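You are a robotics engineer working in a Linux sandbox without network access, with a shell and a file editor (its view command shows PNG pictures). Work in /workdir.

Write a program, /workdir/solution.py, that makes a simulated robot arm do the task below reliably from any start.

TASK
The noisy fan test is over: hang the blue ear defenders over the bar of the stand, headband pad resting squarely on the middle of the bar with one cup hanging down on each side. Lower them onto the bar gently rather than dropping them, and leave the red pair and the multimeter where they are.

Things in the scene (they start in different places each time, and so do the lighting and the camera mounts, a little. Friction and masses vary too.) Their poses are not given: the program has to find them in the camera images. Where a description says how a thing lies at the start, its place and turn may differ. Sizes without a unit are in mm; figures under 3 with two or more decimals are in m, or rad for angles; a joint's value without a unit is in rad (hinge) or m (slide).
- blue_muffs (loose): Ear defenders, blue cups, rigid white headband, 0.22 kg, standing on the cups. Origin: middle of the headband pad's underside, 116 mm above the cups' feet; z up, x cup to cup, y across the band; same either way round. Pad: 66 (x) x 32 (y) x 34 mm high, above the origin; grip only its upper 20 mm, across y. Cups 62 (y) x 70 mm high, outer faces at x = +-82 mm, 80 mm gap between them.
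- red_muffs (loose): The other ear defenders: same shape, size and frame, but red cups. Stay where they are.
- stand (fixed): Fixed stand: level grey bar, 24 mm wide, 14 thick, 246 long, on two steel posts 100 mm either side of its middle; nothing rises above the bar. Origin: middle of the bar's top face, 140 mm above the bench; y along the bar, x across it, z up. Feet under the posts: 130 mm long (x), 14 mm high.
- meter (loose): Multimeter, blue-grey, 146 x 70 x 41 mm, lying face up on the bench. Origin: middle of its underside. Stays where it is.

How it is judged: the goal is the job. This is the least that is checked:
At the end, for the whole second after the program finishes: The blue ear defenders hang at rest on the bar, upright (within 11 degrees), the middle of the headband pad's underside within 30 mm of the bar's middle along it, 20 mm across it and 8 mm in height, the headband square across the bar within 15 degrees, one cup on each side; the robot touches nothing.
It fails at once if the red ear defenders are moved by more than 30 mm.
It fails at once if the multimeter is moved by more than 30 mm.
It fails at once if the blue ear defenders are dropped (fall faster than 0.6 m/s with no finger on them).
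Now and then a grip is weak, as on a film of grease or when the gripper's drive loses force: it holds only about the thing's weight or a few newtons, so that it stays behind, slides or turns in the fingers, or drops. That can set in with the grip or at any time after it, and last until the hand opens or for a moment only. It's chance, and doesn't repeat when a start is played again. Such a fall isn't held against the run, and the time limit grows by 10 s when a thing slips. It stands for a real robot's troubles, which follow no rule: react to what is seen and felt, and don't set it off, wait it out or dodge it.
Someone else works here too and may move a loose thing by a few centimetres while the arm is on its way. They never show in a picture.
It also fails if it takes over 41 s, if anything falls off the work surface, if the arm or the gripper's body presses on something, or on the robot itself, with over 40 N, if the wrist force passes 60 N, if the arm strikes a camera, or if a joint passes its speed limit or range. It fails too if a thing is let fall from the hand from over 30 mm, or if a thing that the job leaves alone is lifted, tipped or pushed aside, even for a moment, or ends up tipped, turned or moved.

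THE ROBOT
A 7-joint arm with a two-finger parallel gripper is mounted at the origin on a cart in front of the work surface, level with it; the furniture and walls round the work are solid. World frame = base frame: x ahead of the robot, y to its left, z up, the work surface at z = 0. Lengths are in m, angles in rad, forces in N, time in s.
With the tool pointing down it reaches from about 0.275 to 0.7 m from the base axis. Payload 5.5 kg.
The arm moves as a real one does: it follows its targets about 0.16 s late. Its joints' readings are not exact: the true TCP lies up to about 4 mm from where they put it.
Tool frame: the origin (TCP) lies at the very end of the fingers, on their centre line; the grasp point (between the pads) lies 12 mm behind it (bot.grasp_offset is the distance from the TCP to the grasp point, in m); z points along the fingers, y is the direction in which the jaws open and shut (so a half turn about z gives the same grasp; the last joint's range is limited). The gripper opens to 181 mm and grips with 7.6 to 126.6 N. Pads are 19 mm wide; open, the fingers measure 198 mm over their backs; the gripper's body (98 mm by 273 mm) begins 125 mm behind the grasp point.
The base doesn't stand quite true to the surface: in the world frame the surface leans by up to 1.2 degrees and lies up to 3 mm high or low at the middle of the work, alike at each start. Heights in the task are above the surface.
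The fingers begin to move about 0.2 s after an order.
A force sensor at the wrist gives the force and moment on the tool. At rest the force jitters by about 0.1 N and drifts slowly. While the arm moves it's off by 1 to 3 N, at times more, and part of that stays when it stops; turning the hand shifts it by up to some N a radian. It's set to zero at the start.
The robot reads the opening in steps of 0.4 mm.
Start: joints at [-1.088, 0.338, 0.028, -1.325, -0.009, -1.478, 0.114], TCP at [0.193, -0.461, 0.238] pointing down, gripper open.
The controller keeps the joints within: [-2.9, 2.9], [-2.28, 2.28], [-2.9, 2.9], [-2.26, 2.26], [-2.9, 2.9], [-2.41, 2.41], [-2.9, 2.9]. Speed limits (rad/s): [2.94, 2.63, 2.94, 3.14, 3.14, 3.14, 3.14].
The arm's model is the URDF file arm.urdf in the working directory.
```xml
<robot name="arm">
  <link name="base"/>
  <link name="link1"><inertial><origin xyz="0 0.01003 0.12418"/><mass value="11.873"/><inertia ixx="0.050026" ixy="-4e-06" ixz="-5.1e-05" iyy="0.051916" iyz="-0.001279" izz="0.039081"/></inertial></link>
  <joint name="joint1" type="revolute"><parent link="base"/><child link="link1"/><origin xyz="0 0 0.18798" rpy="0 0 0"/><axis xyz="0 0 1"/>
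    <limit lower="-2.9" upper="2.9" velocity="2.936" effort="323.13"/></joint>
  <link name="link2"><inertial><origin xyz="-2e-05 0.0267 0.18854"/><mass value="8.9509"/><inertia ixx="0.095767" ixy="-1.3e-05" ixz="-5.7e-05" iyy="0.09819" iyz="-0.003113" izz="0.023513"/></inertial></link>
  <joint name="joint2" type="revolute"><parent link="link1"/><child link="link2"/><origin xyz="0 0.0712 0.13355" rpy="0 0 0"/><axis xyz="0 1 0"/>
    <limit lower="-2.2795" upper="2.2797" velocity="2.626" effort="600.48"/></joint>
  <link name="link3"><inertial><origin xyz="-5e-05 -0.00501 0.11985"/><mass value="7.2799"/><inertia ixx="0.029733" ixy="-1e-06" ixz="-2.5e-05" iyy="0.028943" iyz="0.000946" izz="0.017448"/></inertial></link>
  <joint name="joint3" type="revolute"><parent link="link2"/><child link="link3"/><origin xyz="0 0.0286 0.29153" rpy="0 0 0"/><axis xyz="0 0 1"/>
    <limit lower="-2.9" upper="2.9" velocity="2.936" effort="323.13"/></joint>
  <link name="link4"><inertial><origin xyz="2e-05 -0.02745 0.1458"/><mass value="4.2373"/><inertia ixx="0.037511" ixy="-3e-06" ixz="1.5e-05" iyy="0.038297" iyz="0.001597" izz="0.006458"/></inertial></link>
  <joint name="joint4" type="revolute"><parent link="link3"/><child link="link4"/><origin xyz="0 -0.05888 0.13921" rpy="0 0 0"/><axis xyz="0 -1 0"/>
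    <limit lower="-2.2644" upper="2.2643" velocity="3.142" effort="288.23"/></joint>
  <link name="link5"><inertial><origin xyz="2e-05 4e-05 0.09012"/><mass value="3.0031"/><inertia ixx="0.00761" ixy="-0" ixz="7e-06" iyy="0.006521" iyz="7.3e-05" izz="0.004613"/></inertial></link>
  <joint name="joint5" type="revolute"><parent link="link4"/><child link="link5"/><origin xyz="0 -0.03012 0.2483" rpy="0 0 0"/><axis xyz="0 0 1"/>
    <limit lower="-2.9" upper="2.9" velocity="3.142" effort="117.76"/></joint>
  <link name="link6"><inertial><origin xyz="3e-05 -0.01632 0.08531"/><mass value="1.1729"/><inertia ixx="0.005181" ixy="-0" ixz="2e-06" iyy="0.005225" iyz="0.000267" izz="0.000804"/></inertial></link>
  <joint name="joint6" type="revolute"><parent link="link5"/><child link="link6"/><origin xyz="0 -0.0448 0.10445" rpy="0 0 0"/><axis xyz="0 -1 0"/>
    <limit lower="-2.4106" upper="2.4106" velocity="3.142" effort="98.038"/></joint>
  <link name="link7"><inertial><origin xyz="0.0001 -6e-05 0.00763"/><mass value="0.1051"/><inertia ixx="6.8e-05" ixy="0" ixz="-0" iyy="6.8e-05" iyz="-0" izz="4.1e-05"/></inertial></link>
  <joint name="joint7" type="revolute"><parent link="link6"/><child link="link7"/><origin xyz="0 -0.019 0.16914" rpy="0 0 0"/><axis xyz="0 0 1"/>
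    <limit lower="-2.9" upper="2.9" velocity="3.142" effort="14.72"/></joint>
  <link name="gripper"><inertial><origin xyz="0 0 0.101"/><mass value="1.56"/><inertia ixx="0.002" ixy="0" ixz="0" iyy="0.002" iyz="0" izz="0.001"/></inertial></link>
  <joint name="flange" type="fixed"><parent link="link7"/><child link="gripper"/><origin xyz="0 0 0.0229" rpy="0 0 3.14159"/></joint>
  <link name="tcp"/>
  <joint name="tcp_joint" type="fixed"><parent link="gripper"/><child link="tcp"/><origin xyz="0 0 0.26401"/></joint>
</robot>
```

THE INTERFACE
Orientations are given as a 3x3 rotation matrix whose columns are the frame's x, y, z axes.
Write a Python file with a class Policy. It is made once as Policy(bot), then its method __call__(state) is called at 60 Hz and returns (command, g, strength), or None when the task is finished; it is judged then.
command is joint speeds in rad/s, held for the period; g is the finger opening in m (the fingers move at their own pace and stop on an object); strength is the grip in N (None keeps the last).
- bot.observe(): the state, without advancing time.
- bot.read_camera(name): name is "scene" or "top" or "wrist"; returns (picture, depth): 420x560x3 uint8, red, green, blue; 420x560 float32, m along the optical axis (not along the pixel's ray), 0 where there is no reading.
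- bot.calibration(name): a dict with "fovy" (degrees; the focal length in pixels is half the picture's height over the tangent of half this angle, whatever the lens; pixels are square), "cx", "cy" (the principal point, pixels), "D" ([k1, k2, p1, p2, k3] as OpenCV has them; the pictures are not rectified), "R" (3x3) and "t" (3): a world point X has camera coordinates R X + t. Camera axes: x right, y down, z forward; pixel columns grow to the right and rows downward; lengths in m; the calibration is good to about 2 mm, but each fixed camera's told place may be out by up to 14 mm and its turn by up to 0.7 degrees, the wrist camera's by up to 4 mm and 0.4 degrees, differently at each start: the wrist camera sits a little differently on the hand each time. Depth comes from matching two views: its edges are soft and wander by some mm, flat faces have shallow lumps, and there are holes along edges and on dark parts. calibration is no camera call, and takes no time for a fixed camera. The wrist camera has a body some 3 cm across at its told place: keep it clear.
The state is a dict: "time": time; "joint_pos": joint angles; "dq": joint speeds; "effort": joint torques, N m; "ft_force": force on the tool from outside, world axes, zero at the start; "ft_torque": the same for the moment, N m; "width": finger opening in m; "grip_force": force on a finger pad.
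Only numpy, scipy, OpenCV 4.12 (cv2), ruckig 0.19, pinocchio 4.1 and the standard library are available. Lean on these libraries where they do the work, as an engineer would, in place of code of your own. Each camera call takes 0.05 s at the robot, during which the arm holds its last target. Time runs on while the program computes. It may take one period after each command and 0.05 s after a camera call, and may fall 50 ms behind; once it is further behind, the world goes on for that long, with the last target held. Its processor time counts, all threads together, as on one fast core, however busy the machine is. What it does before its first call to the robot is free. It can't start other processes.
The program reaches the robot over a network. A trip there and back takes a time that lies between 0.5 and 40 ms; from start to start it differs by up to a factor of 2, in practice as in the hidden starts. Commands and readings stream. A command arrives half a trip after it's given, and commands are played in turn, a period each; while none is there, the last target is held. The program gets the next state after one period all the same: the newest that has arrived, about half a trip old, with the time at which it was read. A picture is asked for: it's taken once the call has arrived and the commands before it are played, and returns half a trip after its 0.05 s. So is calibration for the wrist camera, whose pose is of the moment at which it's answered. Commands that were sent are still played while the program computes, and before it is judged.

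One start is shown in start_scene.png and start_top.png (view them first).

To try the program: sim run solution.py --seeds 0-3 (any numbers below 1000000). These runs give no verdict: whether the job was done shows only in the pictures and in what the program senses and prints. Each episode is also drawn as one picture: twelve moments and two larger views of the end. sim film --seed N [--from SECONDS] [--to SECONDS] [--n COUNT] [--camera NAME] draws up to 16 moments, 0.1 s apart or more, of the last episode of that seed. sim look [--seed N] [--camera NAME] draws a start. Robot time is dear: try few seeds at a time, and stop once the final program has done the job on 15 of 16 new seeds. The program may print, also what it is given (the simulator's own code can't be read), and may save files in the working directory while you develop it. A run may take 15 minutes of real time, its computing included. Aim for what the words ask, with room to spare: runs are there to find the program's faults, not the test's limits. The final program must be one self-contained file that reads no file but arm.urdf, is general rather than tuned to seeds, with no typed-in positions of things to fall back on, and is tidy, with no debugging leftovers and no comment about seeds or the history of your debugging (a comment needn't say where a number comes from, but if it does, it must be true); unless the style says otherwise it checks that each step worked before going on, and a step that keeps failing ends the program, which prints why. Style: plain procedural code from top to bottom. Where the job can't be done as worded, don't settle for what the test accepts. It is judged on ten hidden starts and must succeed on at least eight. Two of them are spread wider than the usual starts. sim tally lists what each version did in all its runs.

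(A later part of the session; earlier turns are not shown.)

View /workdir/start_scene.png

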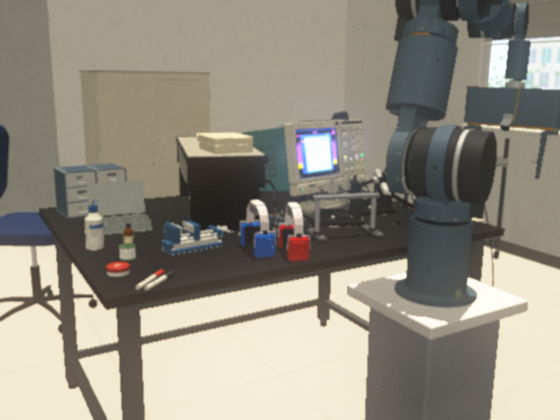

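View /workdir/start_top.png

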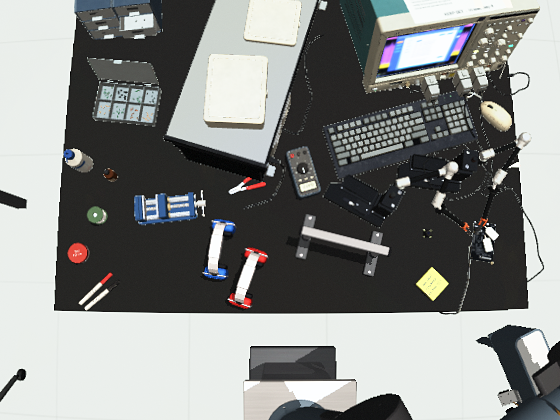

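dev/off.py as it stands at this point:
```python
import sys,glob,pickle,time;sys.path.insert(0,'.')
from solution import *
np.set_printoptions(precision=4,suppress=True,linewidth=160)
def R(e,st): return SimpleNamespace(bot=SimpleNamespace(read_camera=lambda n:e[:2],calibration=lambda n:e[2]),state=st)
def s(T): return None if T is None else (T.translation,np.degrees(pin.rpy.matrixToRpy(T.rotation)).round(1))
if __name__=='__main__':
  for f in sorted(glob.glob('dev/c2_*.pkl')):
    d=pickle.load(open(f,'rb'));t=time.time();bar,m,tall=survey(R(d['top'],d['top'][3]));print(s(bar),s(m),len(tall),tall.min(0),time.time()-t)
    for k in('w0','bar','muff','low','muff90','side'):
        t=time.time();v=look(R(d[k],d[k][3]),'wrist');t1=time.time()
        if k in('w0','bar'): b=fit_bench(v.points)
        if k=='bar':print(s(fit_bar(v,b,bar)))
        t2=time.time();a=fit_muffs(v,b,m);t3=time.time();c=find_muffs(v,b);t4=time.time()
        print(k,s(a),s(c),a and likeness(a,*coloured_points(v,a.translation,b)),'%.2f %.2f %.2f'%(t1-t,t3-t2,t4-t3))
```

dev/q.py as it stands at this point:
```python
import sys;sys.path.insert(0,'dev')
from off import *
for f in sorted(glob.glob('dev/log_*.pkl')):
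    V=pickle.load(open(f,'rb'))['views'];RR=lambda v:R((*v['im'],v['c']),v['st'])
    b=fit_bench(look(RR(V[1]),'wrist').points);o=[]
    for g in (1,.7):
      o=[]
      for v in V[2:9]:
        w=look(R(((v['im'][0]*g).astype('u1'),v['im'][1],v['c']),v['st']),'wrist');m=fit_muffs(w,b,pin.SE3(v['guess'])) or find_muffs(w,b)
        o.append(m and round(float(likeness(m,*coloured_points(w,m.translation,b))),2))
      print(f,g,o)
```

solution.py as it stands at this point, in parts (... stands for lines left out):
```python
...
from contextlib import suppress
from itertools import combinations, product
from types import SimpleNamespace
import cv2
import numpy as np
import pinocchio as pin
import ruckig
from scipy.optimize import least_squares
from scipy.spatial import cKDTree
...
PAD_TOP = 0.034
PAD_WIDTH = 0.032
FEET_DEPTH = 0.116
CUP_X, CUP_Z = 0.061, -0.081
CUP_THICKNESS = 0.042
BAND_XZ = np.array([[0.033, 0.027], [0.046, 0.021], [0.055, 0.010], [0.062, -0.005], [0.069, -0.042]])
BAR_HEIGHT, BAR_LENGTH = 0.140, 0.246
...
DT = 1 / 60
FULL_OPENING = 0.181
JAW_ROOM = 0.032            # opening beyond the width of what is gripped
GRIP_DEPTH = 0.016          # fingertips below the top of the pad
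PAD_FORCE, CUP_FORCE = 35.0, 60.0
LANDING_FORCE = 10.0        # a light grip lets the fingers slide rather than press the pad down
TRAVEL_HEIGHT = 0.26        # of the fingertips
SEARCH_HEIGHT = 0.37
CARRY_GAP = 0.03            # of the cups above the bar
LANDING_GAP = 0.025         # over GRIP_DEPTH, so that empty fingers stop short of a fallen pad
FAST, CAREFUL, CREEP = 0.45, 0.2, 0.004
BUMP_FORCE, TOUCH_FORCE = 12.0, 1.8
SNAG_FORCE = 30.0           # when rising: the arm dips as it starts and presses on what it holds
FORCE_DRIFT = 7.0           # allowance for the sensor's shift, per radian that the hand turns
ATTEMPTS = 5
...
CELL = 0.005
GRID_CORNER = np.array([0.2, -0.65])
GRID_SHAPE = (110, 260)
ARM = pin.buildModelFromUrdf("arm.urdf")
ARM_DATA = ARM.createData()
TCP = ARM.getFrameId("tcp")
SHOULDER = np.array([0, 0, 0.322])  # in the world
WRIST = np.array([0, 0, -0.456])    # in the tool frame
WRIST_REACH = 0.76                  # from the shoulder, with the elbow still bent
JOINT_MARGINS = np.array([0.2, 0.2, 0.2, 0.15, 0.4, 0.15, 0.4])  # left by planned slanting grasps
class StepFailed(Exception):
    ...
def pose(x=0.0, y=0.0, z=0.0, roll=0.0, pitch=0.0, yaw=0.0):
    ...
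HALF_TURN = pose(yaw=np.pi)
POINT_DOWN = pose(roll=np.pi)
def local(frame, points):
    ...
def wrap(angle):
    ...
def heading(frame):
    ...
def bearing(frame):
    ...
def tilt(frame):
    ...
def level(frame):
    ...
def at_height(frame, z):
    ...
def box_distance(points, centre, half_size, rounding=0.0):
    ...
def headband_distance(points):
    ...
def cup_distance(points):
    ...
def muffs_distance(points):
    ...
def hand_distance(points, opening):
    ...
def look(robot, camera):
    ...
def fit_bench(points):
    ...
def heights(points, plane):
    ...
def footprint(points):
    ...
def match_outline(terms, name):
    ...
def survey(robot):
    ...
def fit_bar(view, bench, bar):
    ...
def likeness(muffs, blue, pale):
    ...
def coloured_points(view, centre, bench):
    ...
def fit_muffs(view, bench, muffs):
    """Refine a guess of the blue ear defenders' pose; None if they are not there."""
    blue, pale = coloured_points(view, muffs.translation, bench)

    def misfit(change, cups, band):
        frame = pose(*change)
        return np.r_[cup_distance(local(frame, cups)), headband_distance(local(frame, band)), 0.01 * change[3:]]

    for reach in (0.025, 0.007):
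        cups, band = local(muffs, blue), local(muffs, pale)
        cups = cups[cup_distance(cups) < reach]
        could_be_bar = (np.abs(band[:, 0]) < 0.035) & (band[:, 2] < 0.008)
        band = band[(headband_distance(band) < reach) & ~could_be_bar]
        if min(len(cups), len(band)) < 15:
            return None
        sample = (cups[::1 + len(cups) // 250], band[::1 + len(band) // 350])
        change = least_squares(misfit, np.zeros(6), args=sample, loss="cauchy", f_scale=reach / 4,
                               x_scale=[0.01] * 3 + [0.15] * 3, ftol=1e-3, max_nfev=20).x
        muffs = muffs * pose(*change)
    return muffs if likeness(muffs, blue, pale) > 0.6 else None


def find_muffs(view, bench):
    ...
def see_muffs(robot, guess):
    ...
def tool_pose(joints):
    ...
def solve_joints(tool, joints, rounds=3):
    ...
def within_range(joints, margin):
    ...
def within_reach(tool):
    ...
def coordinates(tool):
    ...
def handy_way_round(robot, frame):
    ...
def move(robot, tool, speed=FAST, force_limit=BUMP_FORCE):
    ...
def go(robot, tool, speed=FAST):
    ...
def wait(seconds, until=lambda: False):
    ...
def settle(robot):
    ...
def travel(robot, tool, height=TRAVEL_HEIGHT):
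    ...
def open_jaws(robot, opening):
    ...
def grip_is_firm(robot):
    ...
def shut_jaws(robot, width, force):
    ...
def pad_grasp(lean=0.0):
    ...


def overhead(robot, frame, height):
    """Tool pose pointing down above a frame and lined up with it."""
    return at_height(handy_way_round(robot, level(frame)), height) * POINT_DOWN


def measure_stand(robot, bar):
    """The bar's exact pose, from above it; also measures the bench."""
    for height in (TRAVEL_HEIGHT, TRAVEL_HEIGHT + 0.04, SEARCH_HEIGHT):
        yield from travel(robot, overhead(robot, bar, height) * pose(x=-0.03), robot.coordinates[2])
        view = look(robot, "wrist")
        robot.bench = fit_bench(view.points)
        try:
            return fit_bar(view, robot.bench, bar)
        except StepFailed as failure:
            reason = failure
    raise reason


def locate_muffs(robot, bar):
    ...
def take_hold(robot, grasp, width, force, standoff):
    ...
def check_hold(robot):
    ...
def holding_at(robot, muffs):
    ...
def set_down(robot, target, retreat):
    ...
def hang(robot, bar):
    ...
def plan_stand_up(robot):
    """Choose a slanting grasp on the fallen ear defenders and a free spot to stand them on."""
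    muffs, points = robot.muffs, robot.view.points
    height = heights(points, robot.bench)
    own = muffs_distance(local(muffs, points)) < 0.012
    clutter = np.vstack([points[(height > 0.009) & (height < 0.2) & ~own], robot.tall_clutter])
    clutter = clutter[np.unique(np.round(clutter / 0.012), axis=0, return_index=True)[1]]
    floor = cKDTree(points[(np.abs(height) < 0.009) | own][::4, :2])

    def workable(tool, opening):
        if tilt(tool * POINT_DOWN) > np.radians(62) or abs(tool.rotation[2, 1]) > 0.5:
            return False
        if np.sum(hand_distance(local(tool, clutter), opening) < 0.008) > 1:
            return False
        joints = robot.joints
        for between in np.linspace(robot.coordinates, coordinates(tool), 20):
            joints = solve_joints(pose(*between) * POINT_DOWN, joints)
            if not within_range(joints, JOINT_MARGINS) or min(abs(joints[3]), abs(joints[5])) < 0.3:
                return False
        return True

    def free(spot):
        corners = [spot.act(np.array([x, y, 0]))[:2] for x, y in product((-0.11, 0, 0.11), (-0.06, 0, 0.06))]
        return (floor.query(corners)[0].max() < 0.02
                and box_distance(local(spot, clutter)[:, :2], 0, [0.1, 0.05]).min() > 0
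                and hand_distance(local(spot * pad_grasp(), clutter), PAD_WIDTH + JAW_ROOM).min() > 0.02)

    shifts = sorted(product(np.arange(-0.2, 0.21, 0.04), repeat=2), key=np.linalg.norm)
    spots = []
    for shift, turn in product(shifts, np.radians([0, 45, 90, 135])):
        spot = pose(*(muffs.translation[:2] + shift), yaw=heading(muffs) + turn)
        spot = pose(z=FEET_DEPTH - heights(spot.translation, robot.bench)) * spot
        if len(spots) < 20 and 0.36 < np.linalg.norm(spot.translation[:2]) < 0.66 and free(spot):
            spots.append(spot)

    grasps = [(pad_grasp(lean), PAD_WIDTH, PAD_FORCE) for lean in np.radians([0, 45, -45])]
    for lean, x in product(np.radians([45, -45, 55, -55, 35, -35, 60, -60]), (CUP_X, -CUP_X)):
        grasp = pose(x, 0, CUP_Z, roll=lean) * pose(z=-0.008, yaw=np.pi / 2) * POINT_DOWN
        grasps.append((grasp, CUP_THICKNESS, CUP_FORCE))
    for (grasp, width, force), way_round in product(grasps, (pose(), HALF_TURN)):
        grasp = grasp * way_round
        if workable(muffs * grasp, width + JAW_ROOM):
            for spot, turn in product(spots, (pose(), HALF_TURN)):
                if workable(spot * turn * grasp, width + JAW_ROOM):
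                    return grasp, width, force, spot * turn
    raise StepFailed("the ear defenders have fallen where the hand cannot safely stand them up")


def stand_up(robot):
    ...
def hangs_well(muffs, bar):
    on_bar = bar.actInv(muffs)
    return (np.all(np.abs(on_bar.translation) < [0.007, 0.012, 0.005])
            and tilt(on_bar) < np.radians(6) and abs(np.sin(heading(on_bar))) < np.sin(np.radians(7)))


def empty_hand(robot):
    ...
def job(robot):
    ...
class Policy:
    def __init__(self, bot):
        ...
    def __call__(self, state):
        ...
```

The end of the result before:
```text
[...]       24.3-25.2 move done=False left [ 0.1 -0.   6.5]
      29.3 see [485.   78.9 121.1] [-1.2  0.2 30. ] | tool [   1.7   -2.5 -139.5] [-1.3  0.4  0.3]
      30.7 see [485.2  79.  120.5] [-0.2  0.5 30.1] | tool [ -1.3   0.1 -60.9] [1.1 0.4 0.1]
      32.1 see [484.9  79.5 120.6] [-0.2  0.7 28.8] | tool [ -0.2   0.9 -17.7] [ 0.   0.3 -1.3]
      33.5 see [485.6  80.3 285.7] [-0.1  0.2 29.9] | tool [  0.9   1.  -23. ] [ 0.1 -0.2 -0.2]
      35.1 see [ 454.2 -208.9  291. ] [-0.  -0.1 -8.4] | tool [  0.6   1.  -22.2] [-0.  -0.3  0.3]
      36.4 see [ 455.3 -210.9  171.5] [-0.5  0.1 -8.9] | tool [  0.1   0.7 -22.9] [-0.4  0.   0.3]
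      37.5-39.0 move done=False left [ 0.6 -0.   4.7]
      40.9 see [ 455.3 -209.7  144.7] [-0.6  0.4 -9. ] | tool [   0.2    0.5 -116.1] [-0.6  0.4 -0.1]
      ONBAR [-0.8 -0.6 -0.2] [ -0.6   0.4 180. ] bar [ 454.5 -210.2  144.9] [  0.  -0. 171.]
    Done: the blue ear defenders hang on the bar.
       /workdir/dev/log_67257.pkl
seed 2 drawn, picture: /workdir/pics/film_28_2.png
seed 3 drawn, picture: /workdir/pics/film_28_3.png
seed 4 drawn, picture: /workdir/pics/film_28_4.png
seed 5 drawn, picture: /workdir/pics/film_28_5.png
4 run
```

```bash
cd /workdir; python3 - <<'E'
s=open('solution.py').read()
def rep(a,b):
    global s
    assert s.count(a)==1,a
    s=s.replace(a,b)
rep("""        grasp = pose(x, 0, CUP_Z, roll=lean) * pose(z=-0.008, yaw=np.pi / 2) * POINT_DOWN
        grasps.append((grasp, CUP_THICKNESS, CUP_FORCE))
    for (grasp, width, force), way_round in product(grasps, (pose(), HALF_TURN)):
        grasp = grasp * way_round
""","""        camera_to_headband = pose(z=-0.008, yaw=np.sign(lean) * np.pi / 2)
        grasps.append((pose(x, 0, CUP_Z, roll=lean) * camera_to_headband * POINT_DOWN, CUP_THICKNESS, CUP_FORCE))
    for grasp, width, force in grasps:
""")
rep("""[(pad_grasp(lean), PAD_WIDTH, PAD_FORCE) for lean in np.radians([0, 45, -45])]""","""[(pad_grasp(lean) * way_round, PAD_WIDTH, PAD_FORCE)
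              for lean, way_round in product(np.radians([0, 45, -45]), (pose(), HALF_TURN))]""")
rep("pale) > 0.6","pale) > 0.55")
open('solution.py','w').write(s)
E
cat > dev/q2.py <<'E'
import sys;sys.path.insert(0,'dev')
from off import *
import solution
sc=[];_l=likeness
def lk(*a):sc.append(_l(*a));return 0
for f in sorted(glob.glob('dev/log_*.pkl')):
    V=pickle.load(open(f,'rb'))['views'];RR=lambda v:R((*v['im'],v['c']),v['st'])
    b=fit_bench(look(RR(V[1]),'wrist').points);o=[]
    for v in V[2:8]:
        w=look(RR(v),'wrist');solution.likeness=_l;m=fit_muffs(w,b,pin.SE3(v['guess'])) or find_muffs(w,b)
        k=muffs_distance(local(m,w.points))>.015;w.blue&=k;w.pale&=k
        solution.likeness=lk;sc.clear();find_muffs(w,b);o.append(round(float(max(sc+[0])),2))
    print('best false match',o)
V=pickle.load(open('dev/log_56666.pkl','rb'))['views'];cv2.imwrite('dev/a.png',np.hstack([V[i]['im'][0][...,::-1] for i in(7,8)]))
E
export OMP_NUM_THREADS=1; python3 dev/q2.py; for f in log_56666 log_71897 log_67257 fall4b; do python3 dev/p.py dev/$f.pkl 7 | tail -3|head -2; done; python3 dev/q2.py >/dev/null
```

View /workdir/dev/a.png

```text
best false match [0.0, 0.0, 0.0, 0.0, 0.0, 0.0]
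best false match [0.05, 0.04, 0.04, 0.05, 0.04, 0.02]
best false match [0.0, 0.0, 0.0, 0.0, 0.0, 0.0]
best false match [0.05, 0.06, 0.0, 0.05, 0.02, 0.0]
best false match [0.0, 0.0, 0.0, 0.0, 0.0, 0.07]
best false match [0.03, 0.01, 0.04, 0.04, 0.06, 0.0]
best false match [0.0, 0.0, 0.0, 0.07, 0.0, 0.0]
best false match [0.0, 0.04, 0.06, 0.07, 0.04, 0.04]
best false match [0.0, 0.0, 0.0, 0.0, 0.0, 0.0]
best false match [0.0, 0.0, 0.12, 0.0, 0.0, 0.0]
(array([ 0.061 , -0.0069, -0.085 ]), array([180., -60., -90.])) 0.042 (array([0.4858, 0.3665, 0.126 ]), array([ 0., -0., 48.]))
0.15881061553955078
(array([ 0.061 ,  0.0069, -0.085 ]), array([-180.,  -60.,   90.])) 0.042 (array([0.4879, 0.3692, 0.1186]), array([   0. ,    0. , -144.4]))
0.14295697212219238
(array([ 0.061 ,  0.0057, -0.0867]), array([-180.,  -45.,   90.])) 0.042 (array([0.4816, 0.0786, 0.1221]), array([ 0. , -0. , 30.5]))
0.2659740447998047
(array([-0.061 ,  0.0069, -0.085 ]), array([-180.,  -60.,   90.])) 0.042 (array([0.463 , 0.3771, 0.1188]), array([   0.,    0., -140.]))
0.17806291580200195
```

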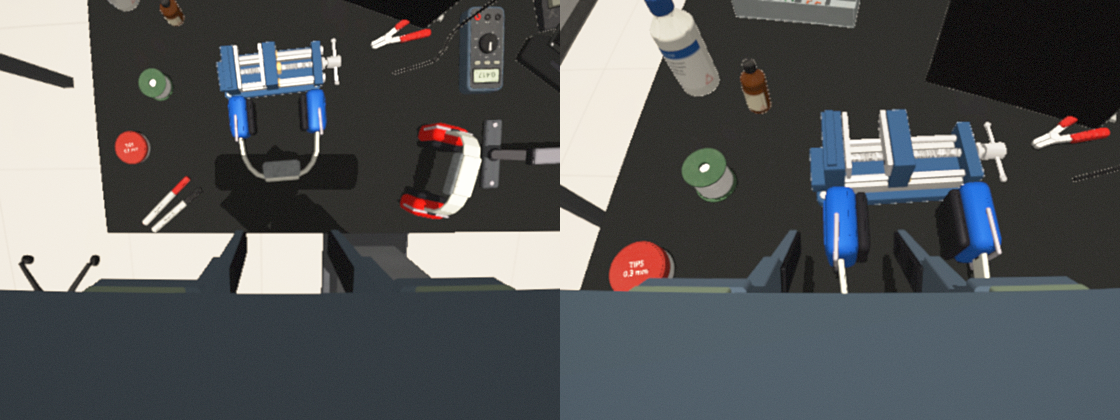

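```bash
cd /workdir; sed -i 's/pale) > 0.55/pale) > 0.45/' solution.py; cat > dev/mix_tail.py <<'E'

_P2=Policy
class Policy(_P2):
    t0=None;t1=None
    def __call__(s,st):
        k=int(abs(LOG['views'][0]['c']['t'][0])*1e6) if LOG['views'] else 0
        if k==70123 and s.t0 and s.t0+.6<st['time']<s.t0+2.5: st=dict(st,grip_force=10.)
        x=_P2.__call__(s,st)
        if x is None:return x
        if s.t0 is None and s.robot.held_width:
            s.t0=st['time']
            if k==56666:s.t1=s.t0+np.random.default_rng(k).uniform(1.85,2.1)
        if k in(72301,77419) and s.t0 and s.t1 is None and st['time']>s.t0+3 and s.robot.coordinates[2]<(.24 if k==72301 else .195):s.t1=st['time']
        if s.t1 and s.t1<st['time']<s.t1+.15:return x[0],.036,x[2]
        return x
E
cat solution.py dev/log_tail.py dev/mix_tail.py > dev/drop.py; sim run dev/drop.py --seeds 0-3 | grep -v ' see \[' | cut -c1-220
```

```text
seed 0: ran (27.77 s, 1.41 s of it while the program computed)
  peaks (forces smoothed over 0.04 s; joint_speed as a share of its limit): {'wrist_N': 8.18, 'joint_speed': 0.39}
  printed:
      11.1-12.4 move done=False left [0.4 0.1 5. ]
    At 13.5 s the grip gave way, so the ear defenders were put back.
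      23.8-24.3 move done=False left [ 0.5 -0.2  8.1]
      ONBAR [-0.7 -1.4  0.1] [  -0.5    1.1 -179.4] bar [ 454.  -276.2  144.4] [  0.   -0.  160.6]
    Done: the blue ear defenders hang on the bar.
       /workdir/dev/log_70123.pkl
seed 1: ran (26.35 s, 1.65 s of it while the program computed)
  peaks (forces smoothed over 0.04 s; joint_speed as a share of its limit): {'wrist_N': 5.12, 'joint_speed': 0.34}
  printed:
    At 12.2 s the ear defenders slipped out of the fingers.
      ONBAR [20.8  9.2 -1.5] [  -2.5   -9.2 -163.3] bar [500.2  -5.8 144.6] [   0.    0. -162.]
      22.5-22.6 move done=False left [0.5 0.2 9.4]
      ONBAR [ 1.3 -0.2  0.6] [  -0.5   -2.9 -177.5] bar [500.2  -5.8 144.6] [   0.    0. -162.]
    Done: the blue ear defenders hang on the bar.
       /workdir/dev/log_72301.pkl
seed 2: ran (15.05 s, 0.97 s of it while the program computed)
  peaks (forces smoothed over 0.04 s; joint_speed as a share of its limit): {'wrist_N': 7.71, 'joint_speed': 0.35}; upsets: ['blue_muffs was moved 19 mm at 3.2 s']
  printed:
    At 11.7 s the ear defenders slipped out of the fingers.
      ONBAR [ 1.4 -0.7  0.6] [  -0.9    0.9 -179.6] bar [477.1 -99.9 143.7] [  0.   -0.  163.2]
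      ONBAR [ 1.4 -0.7  0.6] [  -0.9    0.9 -179.6] bar [477.1 -99.9 143.7] [  0.   -0.  163.2]
    Done: the blue ear defenders hang on the bar.
       /workdir/dev/log_77419.pkl
seed 3: stopped at 41.00 s: out of time (41.0 s, 1.85 s of it while the program computed)
  peaks (forces smoothed over 0.04 s; joint_speed as a share of its limit): {'wrist_N': 7.73, 'joint_speed': 0.8}; upsets: ['blue_muffs was moved 25 mm at 3.3 s']
  printed:
    At 10.2 s the ear defenders slipped out of the fingers.
      26.4-27.9 move done=False left [0.3 0.3 4.4]
seed 0 drawn, picture: /workdir/pics/film_32_0.png
seed 1 drawn, picture: /workdir/pics/film_32_1.png
seed 2 drawn, picture: /workdir/pics/film_32_2.png
seed 3 drawn, picture: /workdir/pics/film_32_3.png
4 run
```

```bash
cd /workdir; cat > dev/q3.py <<'E'
import sys;sys.path.insert(0,'dev')
from off import *
for f in sorted(glob.glob('dev/log_*.pkl')):
    V=pickle.load(open(f,'rb'))['views'];RR=lambda v:R((*v['im'],v['c']),v['st'])
    bar=survey(RR(V[0]))[0];w=look(RR(V[1]),'wrist');b=fit_bench(w.points);bar=fit_bar(w,b,bar)
    h=heights(w.points,b);l=local(bar,w.points[(h>.02)&(h<.1)]);l=l[abs(l[:,0])>.03];z=l.copy();l[:,2]=CUP_Z;d=cup_distance(l);print(f,np.sort(d)[:4],z[d.argmin()])
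    if '72301' in f: cv2.imwrite('dev/a.png',np.hstack([cv2.resize(V[i]['im'][0][40:290,160:410,::-1],None,fx=3,fy=3,interpolation=2) for i in(1,-1)]))
E
python3 dev/q3.py
```

View /workdir/dev/a.png

```text
dev/log_27542.pkl [0.0702 0.0704 0.0714 0.0727] [-0.1522  0.0153 -0.1198]
dev/log_37184.pkl [0.0482 0.0483 0.0485 0.0488] [-0.1233  0.05   -0.12  ]
dev/log_56666.pkl [0.0289 0.0298 0.0299 0.03  ] [-0.1071  0.0393 -0.1201]
dev/log_58110.pkl [0.0235 0.0235 0.0236 0.0242] [-0.1055  0.0037 -0.1148]
dev/log_67257.pkl [0.0477 0.0485 0.0487 0.0501] [-0.1297  0.0051 -0.12  ]
dev/log_70123.pkl [0.0605 0.0609 0.0611 0.0612] [-0.1037 -0.0847 -0.1188]
dev/log_71731.pkl [0.0323 0.0331 0.0332 0.0333] [-0.0956 -0.057  -0.1197]
dev/log_71897.pkl [0.0313 0.0318 0.0335 0.034 ] [-0.1121 -0.0326 -0.1193]
dev/log_72301.pkl [-0.0009 -0.0002  0.      0.0001] [-0.0803  0.0263 -0.1173]
dev/log_77419.pkl [0.0675 0.0678 0.0678 0.0683] [-0.1491  0.031  -0.1205]
```

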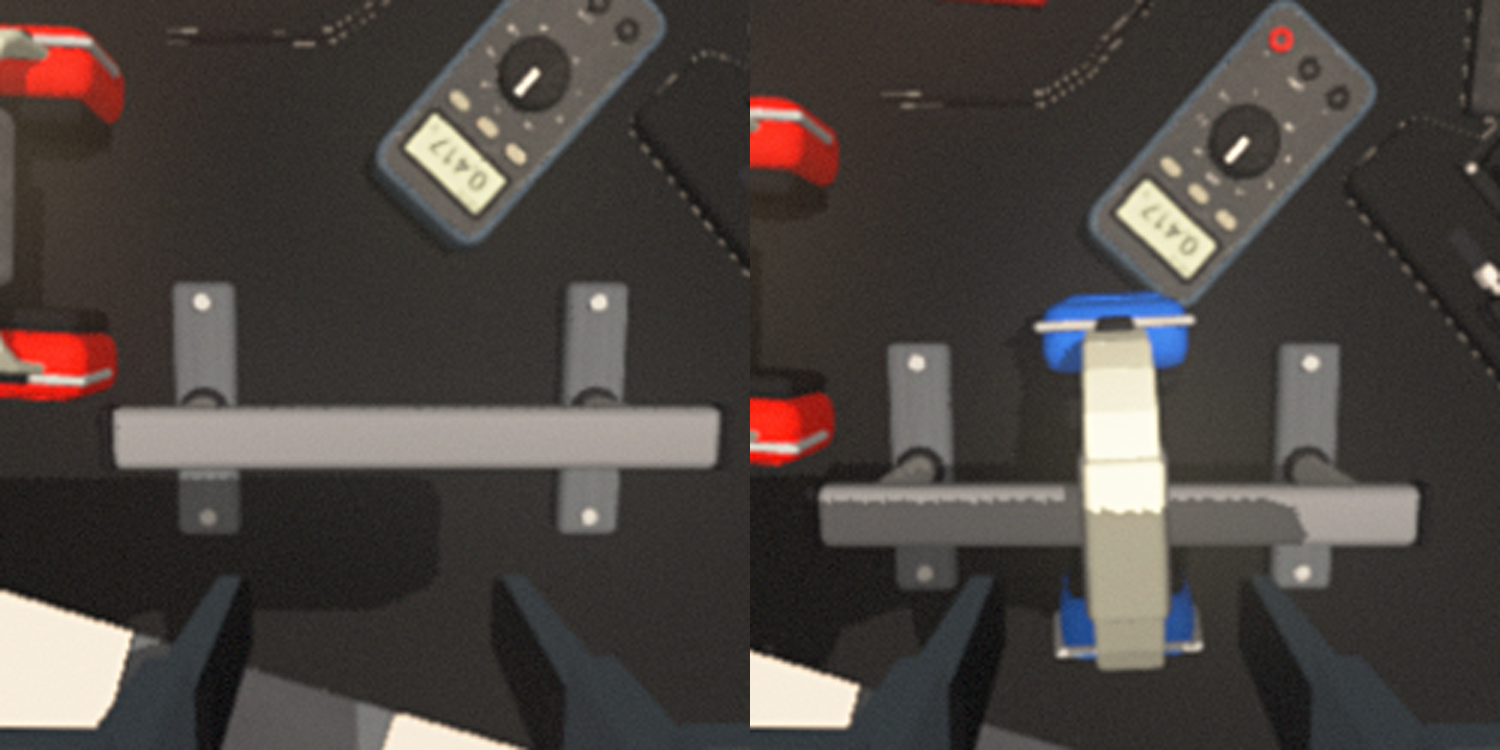

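```bash
cd /workdir; python3 - <<'E'
s=open('solution.py').read()
def rep(a,b):
    global s
    assert s.count(a)==1,a
    s=s.replace(a,b)
rep('''def measure_stand(robot, bar):
    """The bar's exact pose, from above it; also measures the bench."""''','''def hanging_place(view, bench, bar):
    """The middle of the bar, or as near to it as leaves the cups clear of things on the bench."""
    points = local(bar, view.points[heights(view.points, bench) > BAR_HEIGHT - FEET_DEPTH - 0.005])
    beside = (np.abs(points[:, 0]) > 0.03) & np.all(np.abs(points[:, :2]) < [0.11, 0.07], axis=1)
    clutter = points[beside & (points[:, 2] < 0.02)]
    if len(clutter) < 3:
        return bar
    clutter[:, 2] = CUP_Z

    def merit(shift):
        clearance = np.sort(cup_distance(local(shift, clutter)))[1]
        return min(clearance, 0.012) - 0.1 * np.linalg.norm(shift.translation) - 0.02 * abs(heading(shift))

    shifts = product(np.linspace(-0.006, 0.006, 5), np.linspace(-0.015, 0.015, 7), np.radians([-5, 0, 5]))
    return bar * max((pose(x, y, yaw=yaw) for x, y, yaw in shifts), key=merit)


def measure_stand(robot, bar):
    """The exact place on the bar to hang from, seen from above it; also measures the bench."""''')
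rep("return fit_bar(view, robot.bench, bar)","return hanging_place(view, robot.bench, fit_bar(view, robot.bench, bar))")
rep("[0.007, 0.012, 0.005]","[0.007, 0.010, 0.005]");rep("np.radians(7)))","np.radians(6)))")
open('solution.py','w').write(s)
E
cat solution.py dev/log_tail.py > dev/run.py; sim run dev/run.py --seeds 1 | cut -c1-200
```

```text
seed 1: ran (17.32 s, 0.98 s of it while the program computed)
  peaks (forces smoothed over 0.04 s; joint_speed as a share of its limit): {'wrist_N': 10.92, 'joint_speed': 0.34}
  printed:
      4.3 see [516.  326.3 121.6] [  1.5  -0.5 -85.8] | tool [ -22.8   -3.  -138.6] [  1.5  -0.4 178.3]
      5.8 see [515.9 326.7 120.8] [-0.6  0.5 94.5] | tool [ -0.3   1.1 -61.4] [1.1 0.1 0.3]
      7.2 see [512.1 326.1 123. ] [-1.8  0.7 93. ] | tool [ -0.5   4.3 -15.8] [-1.1  0.3 -1.4]
      8.7 see [511.6 326.7 291.1] [-1.6  0.6 93.1] | tool [ -0.3   4.5 -15.6] [-0.9  0.3 -1.4]
      10.5 see [490.4   8.  291.2] [-0.1  0.2 18.9] | tool [ -0.3   4.2 -15.6] [-1.1  0.6 -0.8]
      11.8 see [491.2   7.2 171.2] [-0.3 -0.3 17.7] | tool [ -0.2   4.3 -16.4] [-1.4  0.5 -1.3]
      12.9-13.9 move done=False left [ 0.5 -0.   6.2]
      15.8 see [489.7   6.4 144.6] [-0.1  0.6 19.7] | tool [  -2.    -0.8 -117.1] [-0.1  0.7  1.4]
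      ONBAR [ 0.3  0.3 -0. ] [-1.000e-01  6.000e-01 -1.785e+02] bar [489.9   6.8 144.6] [   0.     0.  -161.8]
    Done: the blue ear defenders hang on the bar.
       /workdir/dev/log_72301.pkl
seed 1 drawn, picture: /workdir/pics/film_33_1.png
1 run
```

```bash
cd /workdir; sim run solution.py --seeds 1000-1007
```

```text
seed 1000: ran (17.24 s, 0.93 s of it while the program computed)
  peaks (forces smoothed over 0.04 s; joint_speed as a share of its limit): {'wrist_N': 9.11, 'joint_speed': 0.35}; upsets: ['blue_muffs was moved 30 mm at 2.9 s']
  printed:
    Done: the blue ear defenders hang on the bar.
seed 1001: ran (17.67 s, 0.82 s of it while the program computed)
  peaks (forces smoothed over 0.04 s; joint_speed as a share of its limit): {'wrist_N': 6.82, 'joint_speed': 0.35}; upsets: ['blue_muffs was moved 31 mm at 3.4 s']
  printed:
    Done: the blue ear defenders hang on the bar.
seed 1002: ran (16.07 s, 0.92 s of it while the program computed)
  peaks (forces smoothed over 0.04 s; joint_speed as a share of its limit): {'wrist_N': 5.51, 'joint_speed': 0.31}
  printed:
    Done: the blue ear defenders hang on the bar.
seed 1003: ran (17.76 s, 0.84 s of it while the program computed)
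  peaks (forces smoothed over 0.04 s; joint_speed as a share of its limit): {'wrist_N': 7.75, 'joint_speed': 0.58}; upsets: ['blue_muffs was moved 34 mm at 3.4 s']
  printed:
    Done: the blue ear defenders hang on the bar.
seed 1004: ran (17.13 s, 0.96 s of it while the program computed)
  peaks (forces smoothed over 0.04 s; joint_speed as a share of its limit): {'wrist_N': 7.83, 'joint_speed': 0.31}; upsets: ['blue_muffs was moved 32 mm at 3.0 s']
  printed:
    Done: the blue ear defenders hang on the bar.
seed 1005: ran (16.32 s, 1.03 s of it while the program computed)
  peaks (forces smoothed over 0.04 s; joint_speed as a share of its limit): {'wrist_N': 4.46, 'joint_speed': 0.63}
  printed:
    Done: the blue ear defenders hang on the bar.
seed 1006: ran (17.69 s, 0.94 s of it while the program computed)
  peaks (forces smoothed over 0.04 s; joint_speed as a share of its limit): {'wrist_N': 6.96, 'joint_speed': 0.3}; upsets: ['blue_muffs was moved 27 mm at 3.1 s']
  printed:
    Done: the blue ear defenders hang on the bar.
seed 1007: ran (16.18 s, 0.99 s of it while the program computed)
  peaks (forces smoothed over 0.04 s; joint_speed as a share of its limit): {'wrist_N': 6.08, 'joint_speed': 0.61}; upsets: ['blue_muffs was moved 19 mm at 2.6 s']
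  printed:
    Done: the blue ear defenders hang on the bar.
seed 1000 drawn, picture: /workdir/pics/film_41_1000.png
seed 1001 drawn, picture: /workdir/pics/film_41_1001.png
seed 1002 drawn, picture: /workdir/pics/film_41_1002.png
seed 1003 drawn, picture: /workdir/pics/film_41_1003.png
seed 1004 drawn, picture: /workdir/pics/film_41_1004.png
seed 1005 drawn, picture: /workdir/pics/film_41_1005.png
seed 1006 drawn, picture: /workdir/pics/film_41_1006.png
seed 1007 drawn, picture: /workdir/pics/film_41_1007.png
8 run
```

```bash
cd /workdir; sim run solution.py --seeds 1008-1015 | grep -v drawn; cat > dev/e.py <<'E'
import cv2,glob,numpy as np
o=[cv2.imread(glob.glob(f'pics/film_*_{s}.png')[0])[675:1000,50:550] for s in range(1000,1016)]
cv2.imwrite('dev/a.png',np.vstack([np.hstack(o[i:i+4]) for i in range(0,16,4)]))
E
python3 dev/e.py; sim film --seed 1000 --n 2 --camera top
```

View /workdir/dev/a.png

```text
seed 1008: ran (17.55 s, 1.01 s of it while the program computed)
  peaks (forces smoothed over 0.04 s; joint_speed as a share of its limit): {'wrist_N': 9.68, 'joint_speed': 0.33}; upsets: ['blue_muffs was moved 19 mm at 3.4 s']
  printed:
    Done: the blue ear defenders hang on the bar.
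seed 1009: ran (16.97 s, 1.08 s of it while the program computed)
  peaks (forces smoothed over 0.04 s; joint_speed as a share of its limit): {'wrist_N': 6.53, 'joint_speed': 0.32}; upsets: ['blue_muffs was moved 32 mm at 3.0 s']
  printed:
    Done: the blue ear defenders hang on the bar.
seed 1010: ran (17.22 s, 0.92 s of it while the program computed)
  peaks (forces smoothed over 0.04 s; joint_speed as a share of its limit): {'wrist_N': 5.69, 'joint_speed': 0.31}
  printed:
    Done: the blue ear defenders hang on the bar.
seed 1011: ran (17.49 s, 1.09 s of it while the program computed)
  peaks (forces smoothed over 0.04 s; joint_speed as a share of its limit): {'wrist_N': 10.79, 'joint_speed': 0.68}; upsets: ['blue_muffs was moved 32 mm at 2.6 s']
  printed:
    Done: the blue ear defenders hang on the bar.
seed 1012: ran (16.57 s, 1.14 s of it while the program computed)
  peaks (forces smoothed over 0.04 s; joint_speed as a share of its limit): {'wrist_N': 7.89, 'joint_speed': 0.58}
  printed:
    Done: the blue ear defenders hang on the bar.
seed 1013: ran (18.22 s, 0.95 s of it while the program computed)
  peaks (forces smoothed over 0.04 s; joint_speed as a share of its limit): {'wrist_N': 5.82, 'joint_speed': 0.36}; upsets: ['blue_muffs was moved 30 mm at 3.6 s']
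  printed:
    Done: the blue ear defenders hang on the bar.
seed 1014: ran (16.07 s, 0.92 s of it while the program computed)
  peaks (forces smoothed over 0.04 s; joint_speed as a share of its limit): {'wrist_N': 10.2, 'joint_speed': 0.31}
  printed:
    Done: the blue ear defenders hang on the bar.
seed 1015: ran (17.24 s, 0.91 s of it while the program computed)
  peaks (forces smoothed over 0.04 s; joint_speed as a share of its limit): {'wrist_N': 12.25, 'joint_speed': 0.33}; upsets: ['blue_muffs was moved 29 mm at 3.1 s']
  printed:
    Done: the blue ear defenders hang on the bar.
8 run
picture: /workdir/pics/part_1_1000.png
```

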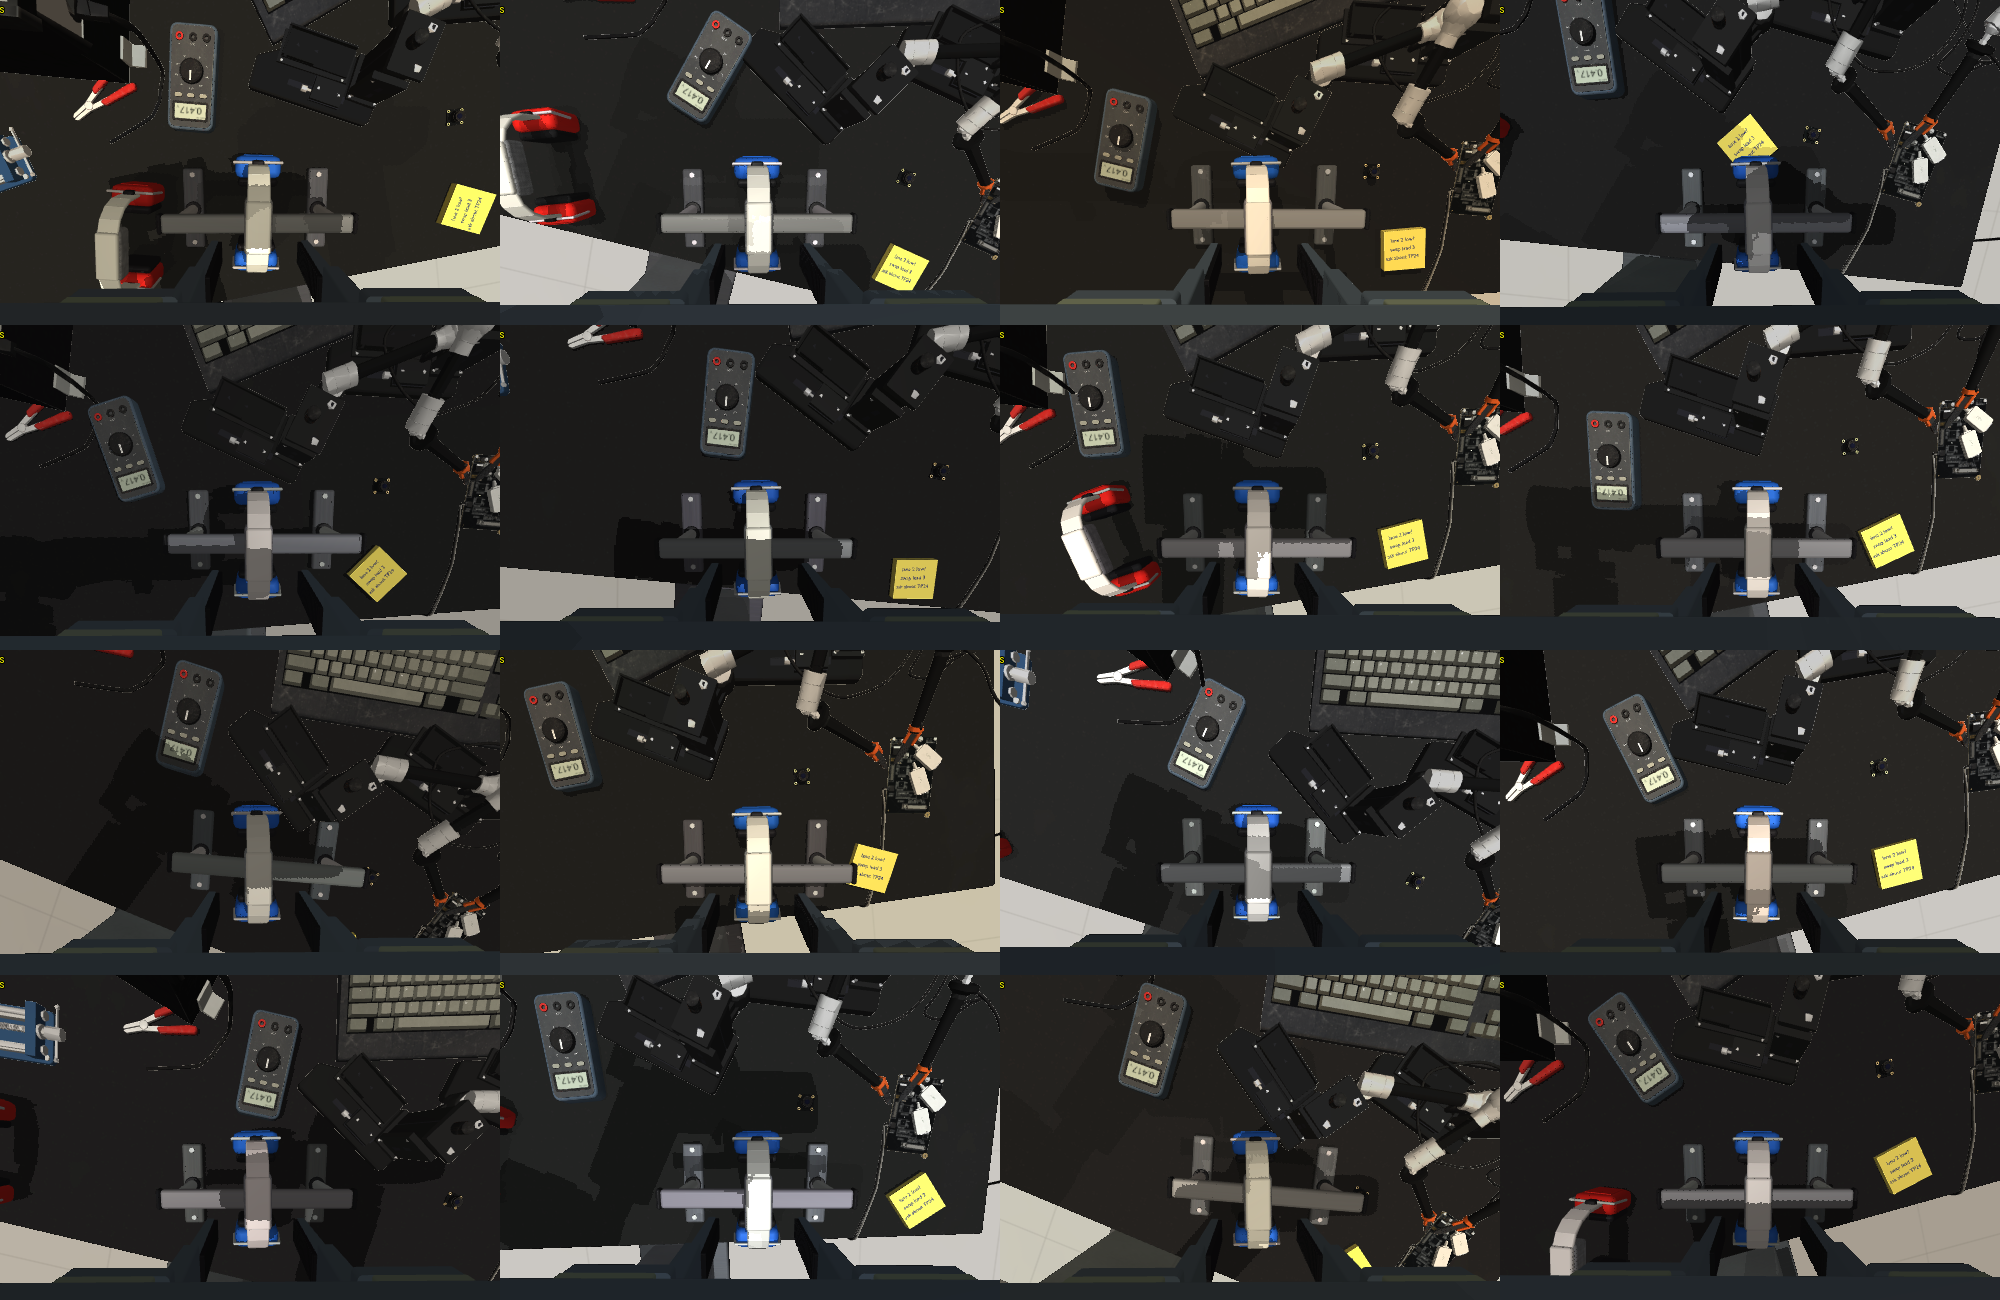

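```bash
cd /workdir; python3 - <<'E'
import cv2,glob,numpy as np
o=[]
for s in range(1000,1016):
    im=cv2.imread(glob.glob(f'pics/film_*_{s}.png')[0]);a=im[95:155,70:190];b=im[545:605,970:1090]
    o.append(cv2.resize(np.vstack([a,b,0*b[:3]+255]),None,fx=3.5,fy=3.5,interpolation=2))
cv2.imwrite('dev/a.png',np.vstack([np.hstack(o[i:i+4]) for i in range(0,16,4)]))
E
sim tally; grep -n -i 'seed\|pickle\|open(\|print' solution.py; wc -l solution.py
```

View /workdir/dev/a.png

```text
version 1, dev/cap.py: 4 runs, on seeds 0-3; peak wrist force 0 N, highest fall 0 mm, largest shift of a thing to be left alone 0 mm
version 2, dev/cap2.py: 2 runs, on seeds 2-3; peak wrist force 4 N, highest fall 0 mm, largest shift of a thing to be left alone 0 mm
version 3, dev/run.py: 4 runs, on seeds 0-3; peak wrist force 43 N, highest fall 0 mm, largest shift of a thing to be left alone 0 mm
version 4, dev/run.py: 6 runs, on seeds 4-9; peak wrist force 12 N, highest fall 0 mm, largest shift of a thing to be left alone 0 mm
version 5, dev/drop.py: 4 runs, on seeds 4-7; peak wrist force 6 N, highest fall 117 mm, largest shift of a thing to be left alone 13 mm
version 6, dev/drop.py: 4 runs, on seeds 4-7; peak wrist force 23 N, highest fall 120 mm, largest shift of a thing to be left alone 53 mm
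version 7, dev/drop.py: 4 runs, on seeds 2-5; peak wrist force 9 N, highest fall 131 mm, largest shift of a thing to be left alone 61 mm
version 8, dev/drop.py: 4 runs, on seeds 0-3; peak wrist force 8 N, highest fall 79 mm, largest shift of a thing to be left alone 18 mm
version 9, dev/run.py: 1 runs, on seeds 1; peak wrist force 11 N, highest fall 0 mm, largest shift of a thing to be left alone 0 mm
version 10, solution.py as it stands: 16 runs, on seeds 1000-1015; peak wrist force 12 N, highest fall 0 mm, largest shift of a thing to be left alone 0 mm
177:def footprint(points):
208:    ridges = footprint(view.points[np.abs(height - BAR_HEIGHT) < 0.02])
209:    raised = footprint(view.points[height > 0.09])
210:    cups = footprint(view.points[view.blue & (height > 0.02) & (height < 0.12)])
679:        print(f"Giving up: {failure}.")
696:            print("Done: the blue ear defenders hang on the bar.")
700:            print(f"At {robot.state['time']:.1f} s {reason}.")
701:    print(f"Giving up after {ATTEMPTS} attempts: {reason}.")
719 solution.py
```

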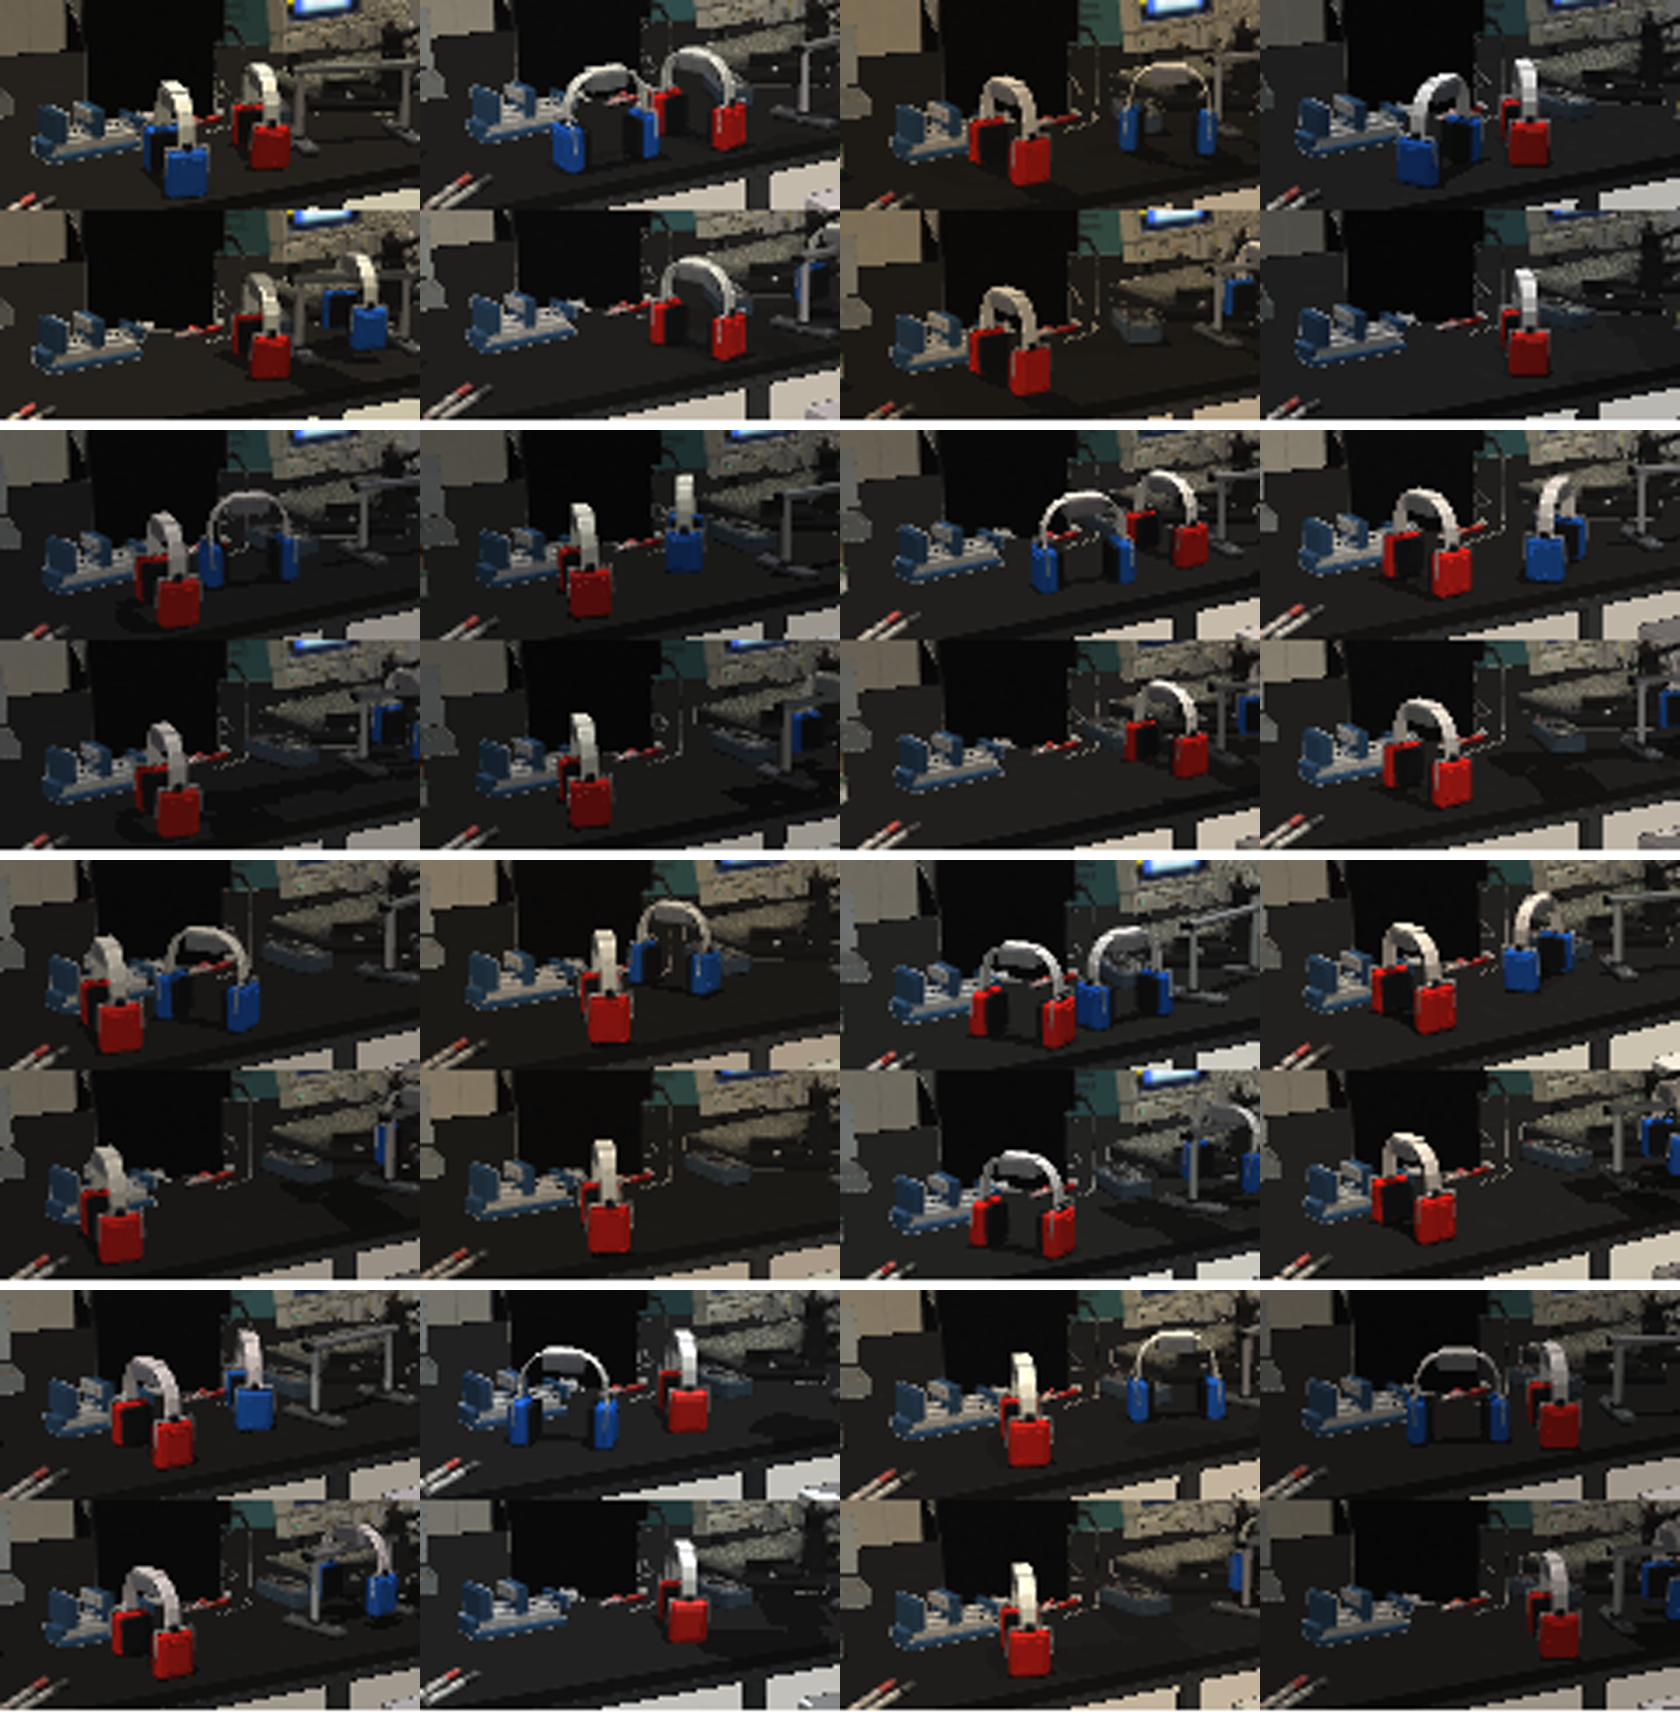

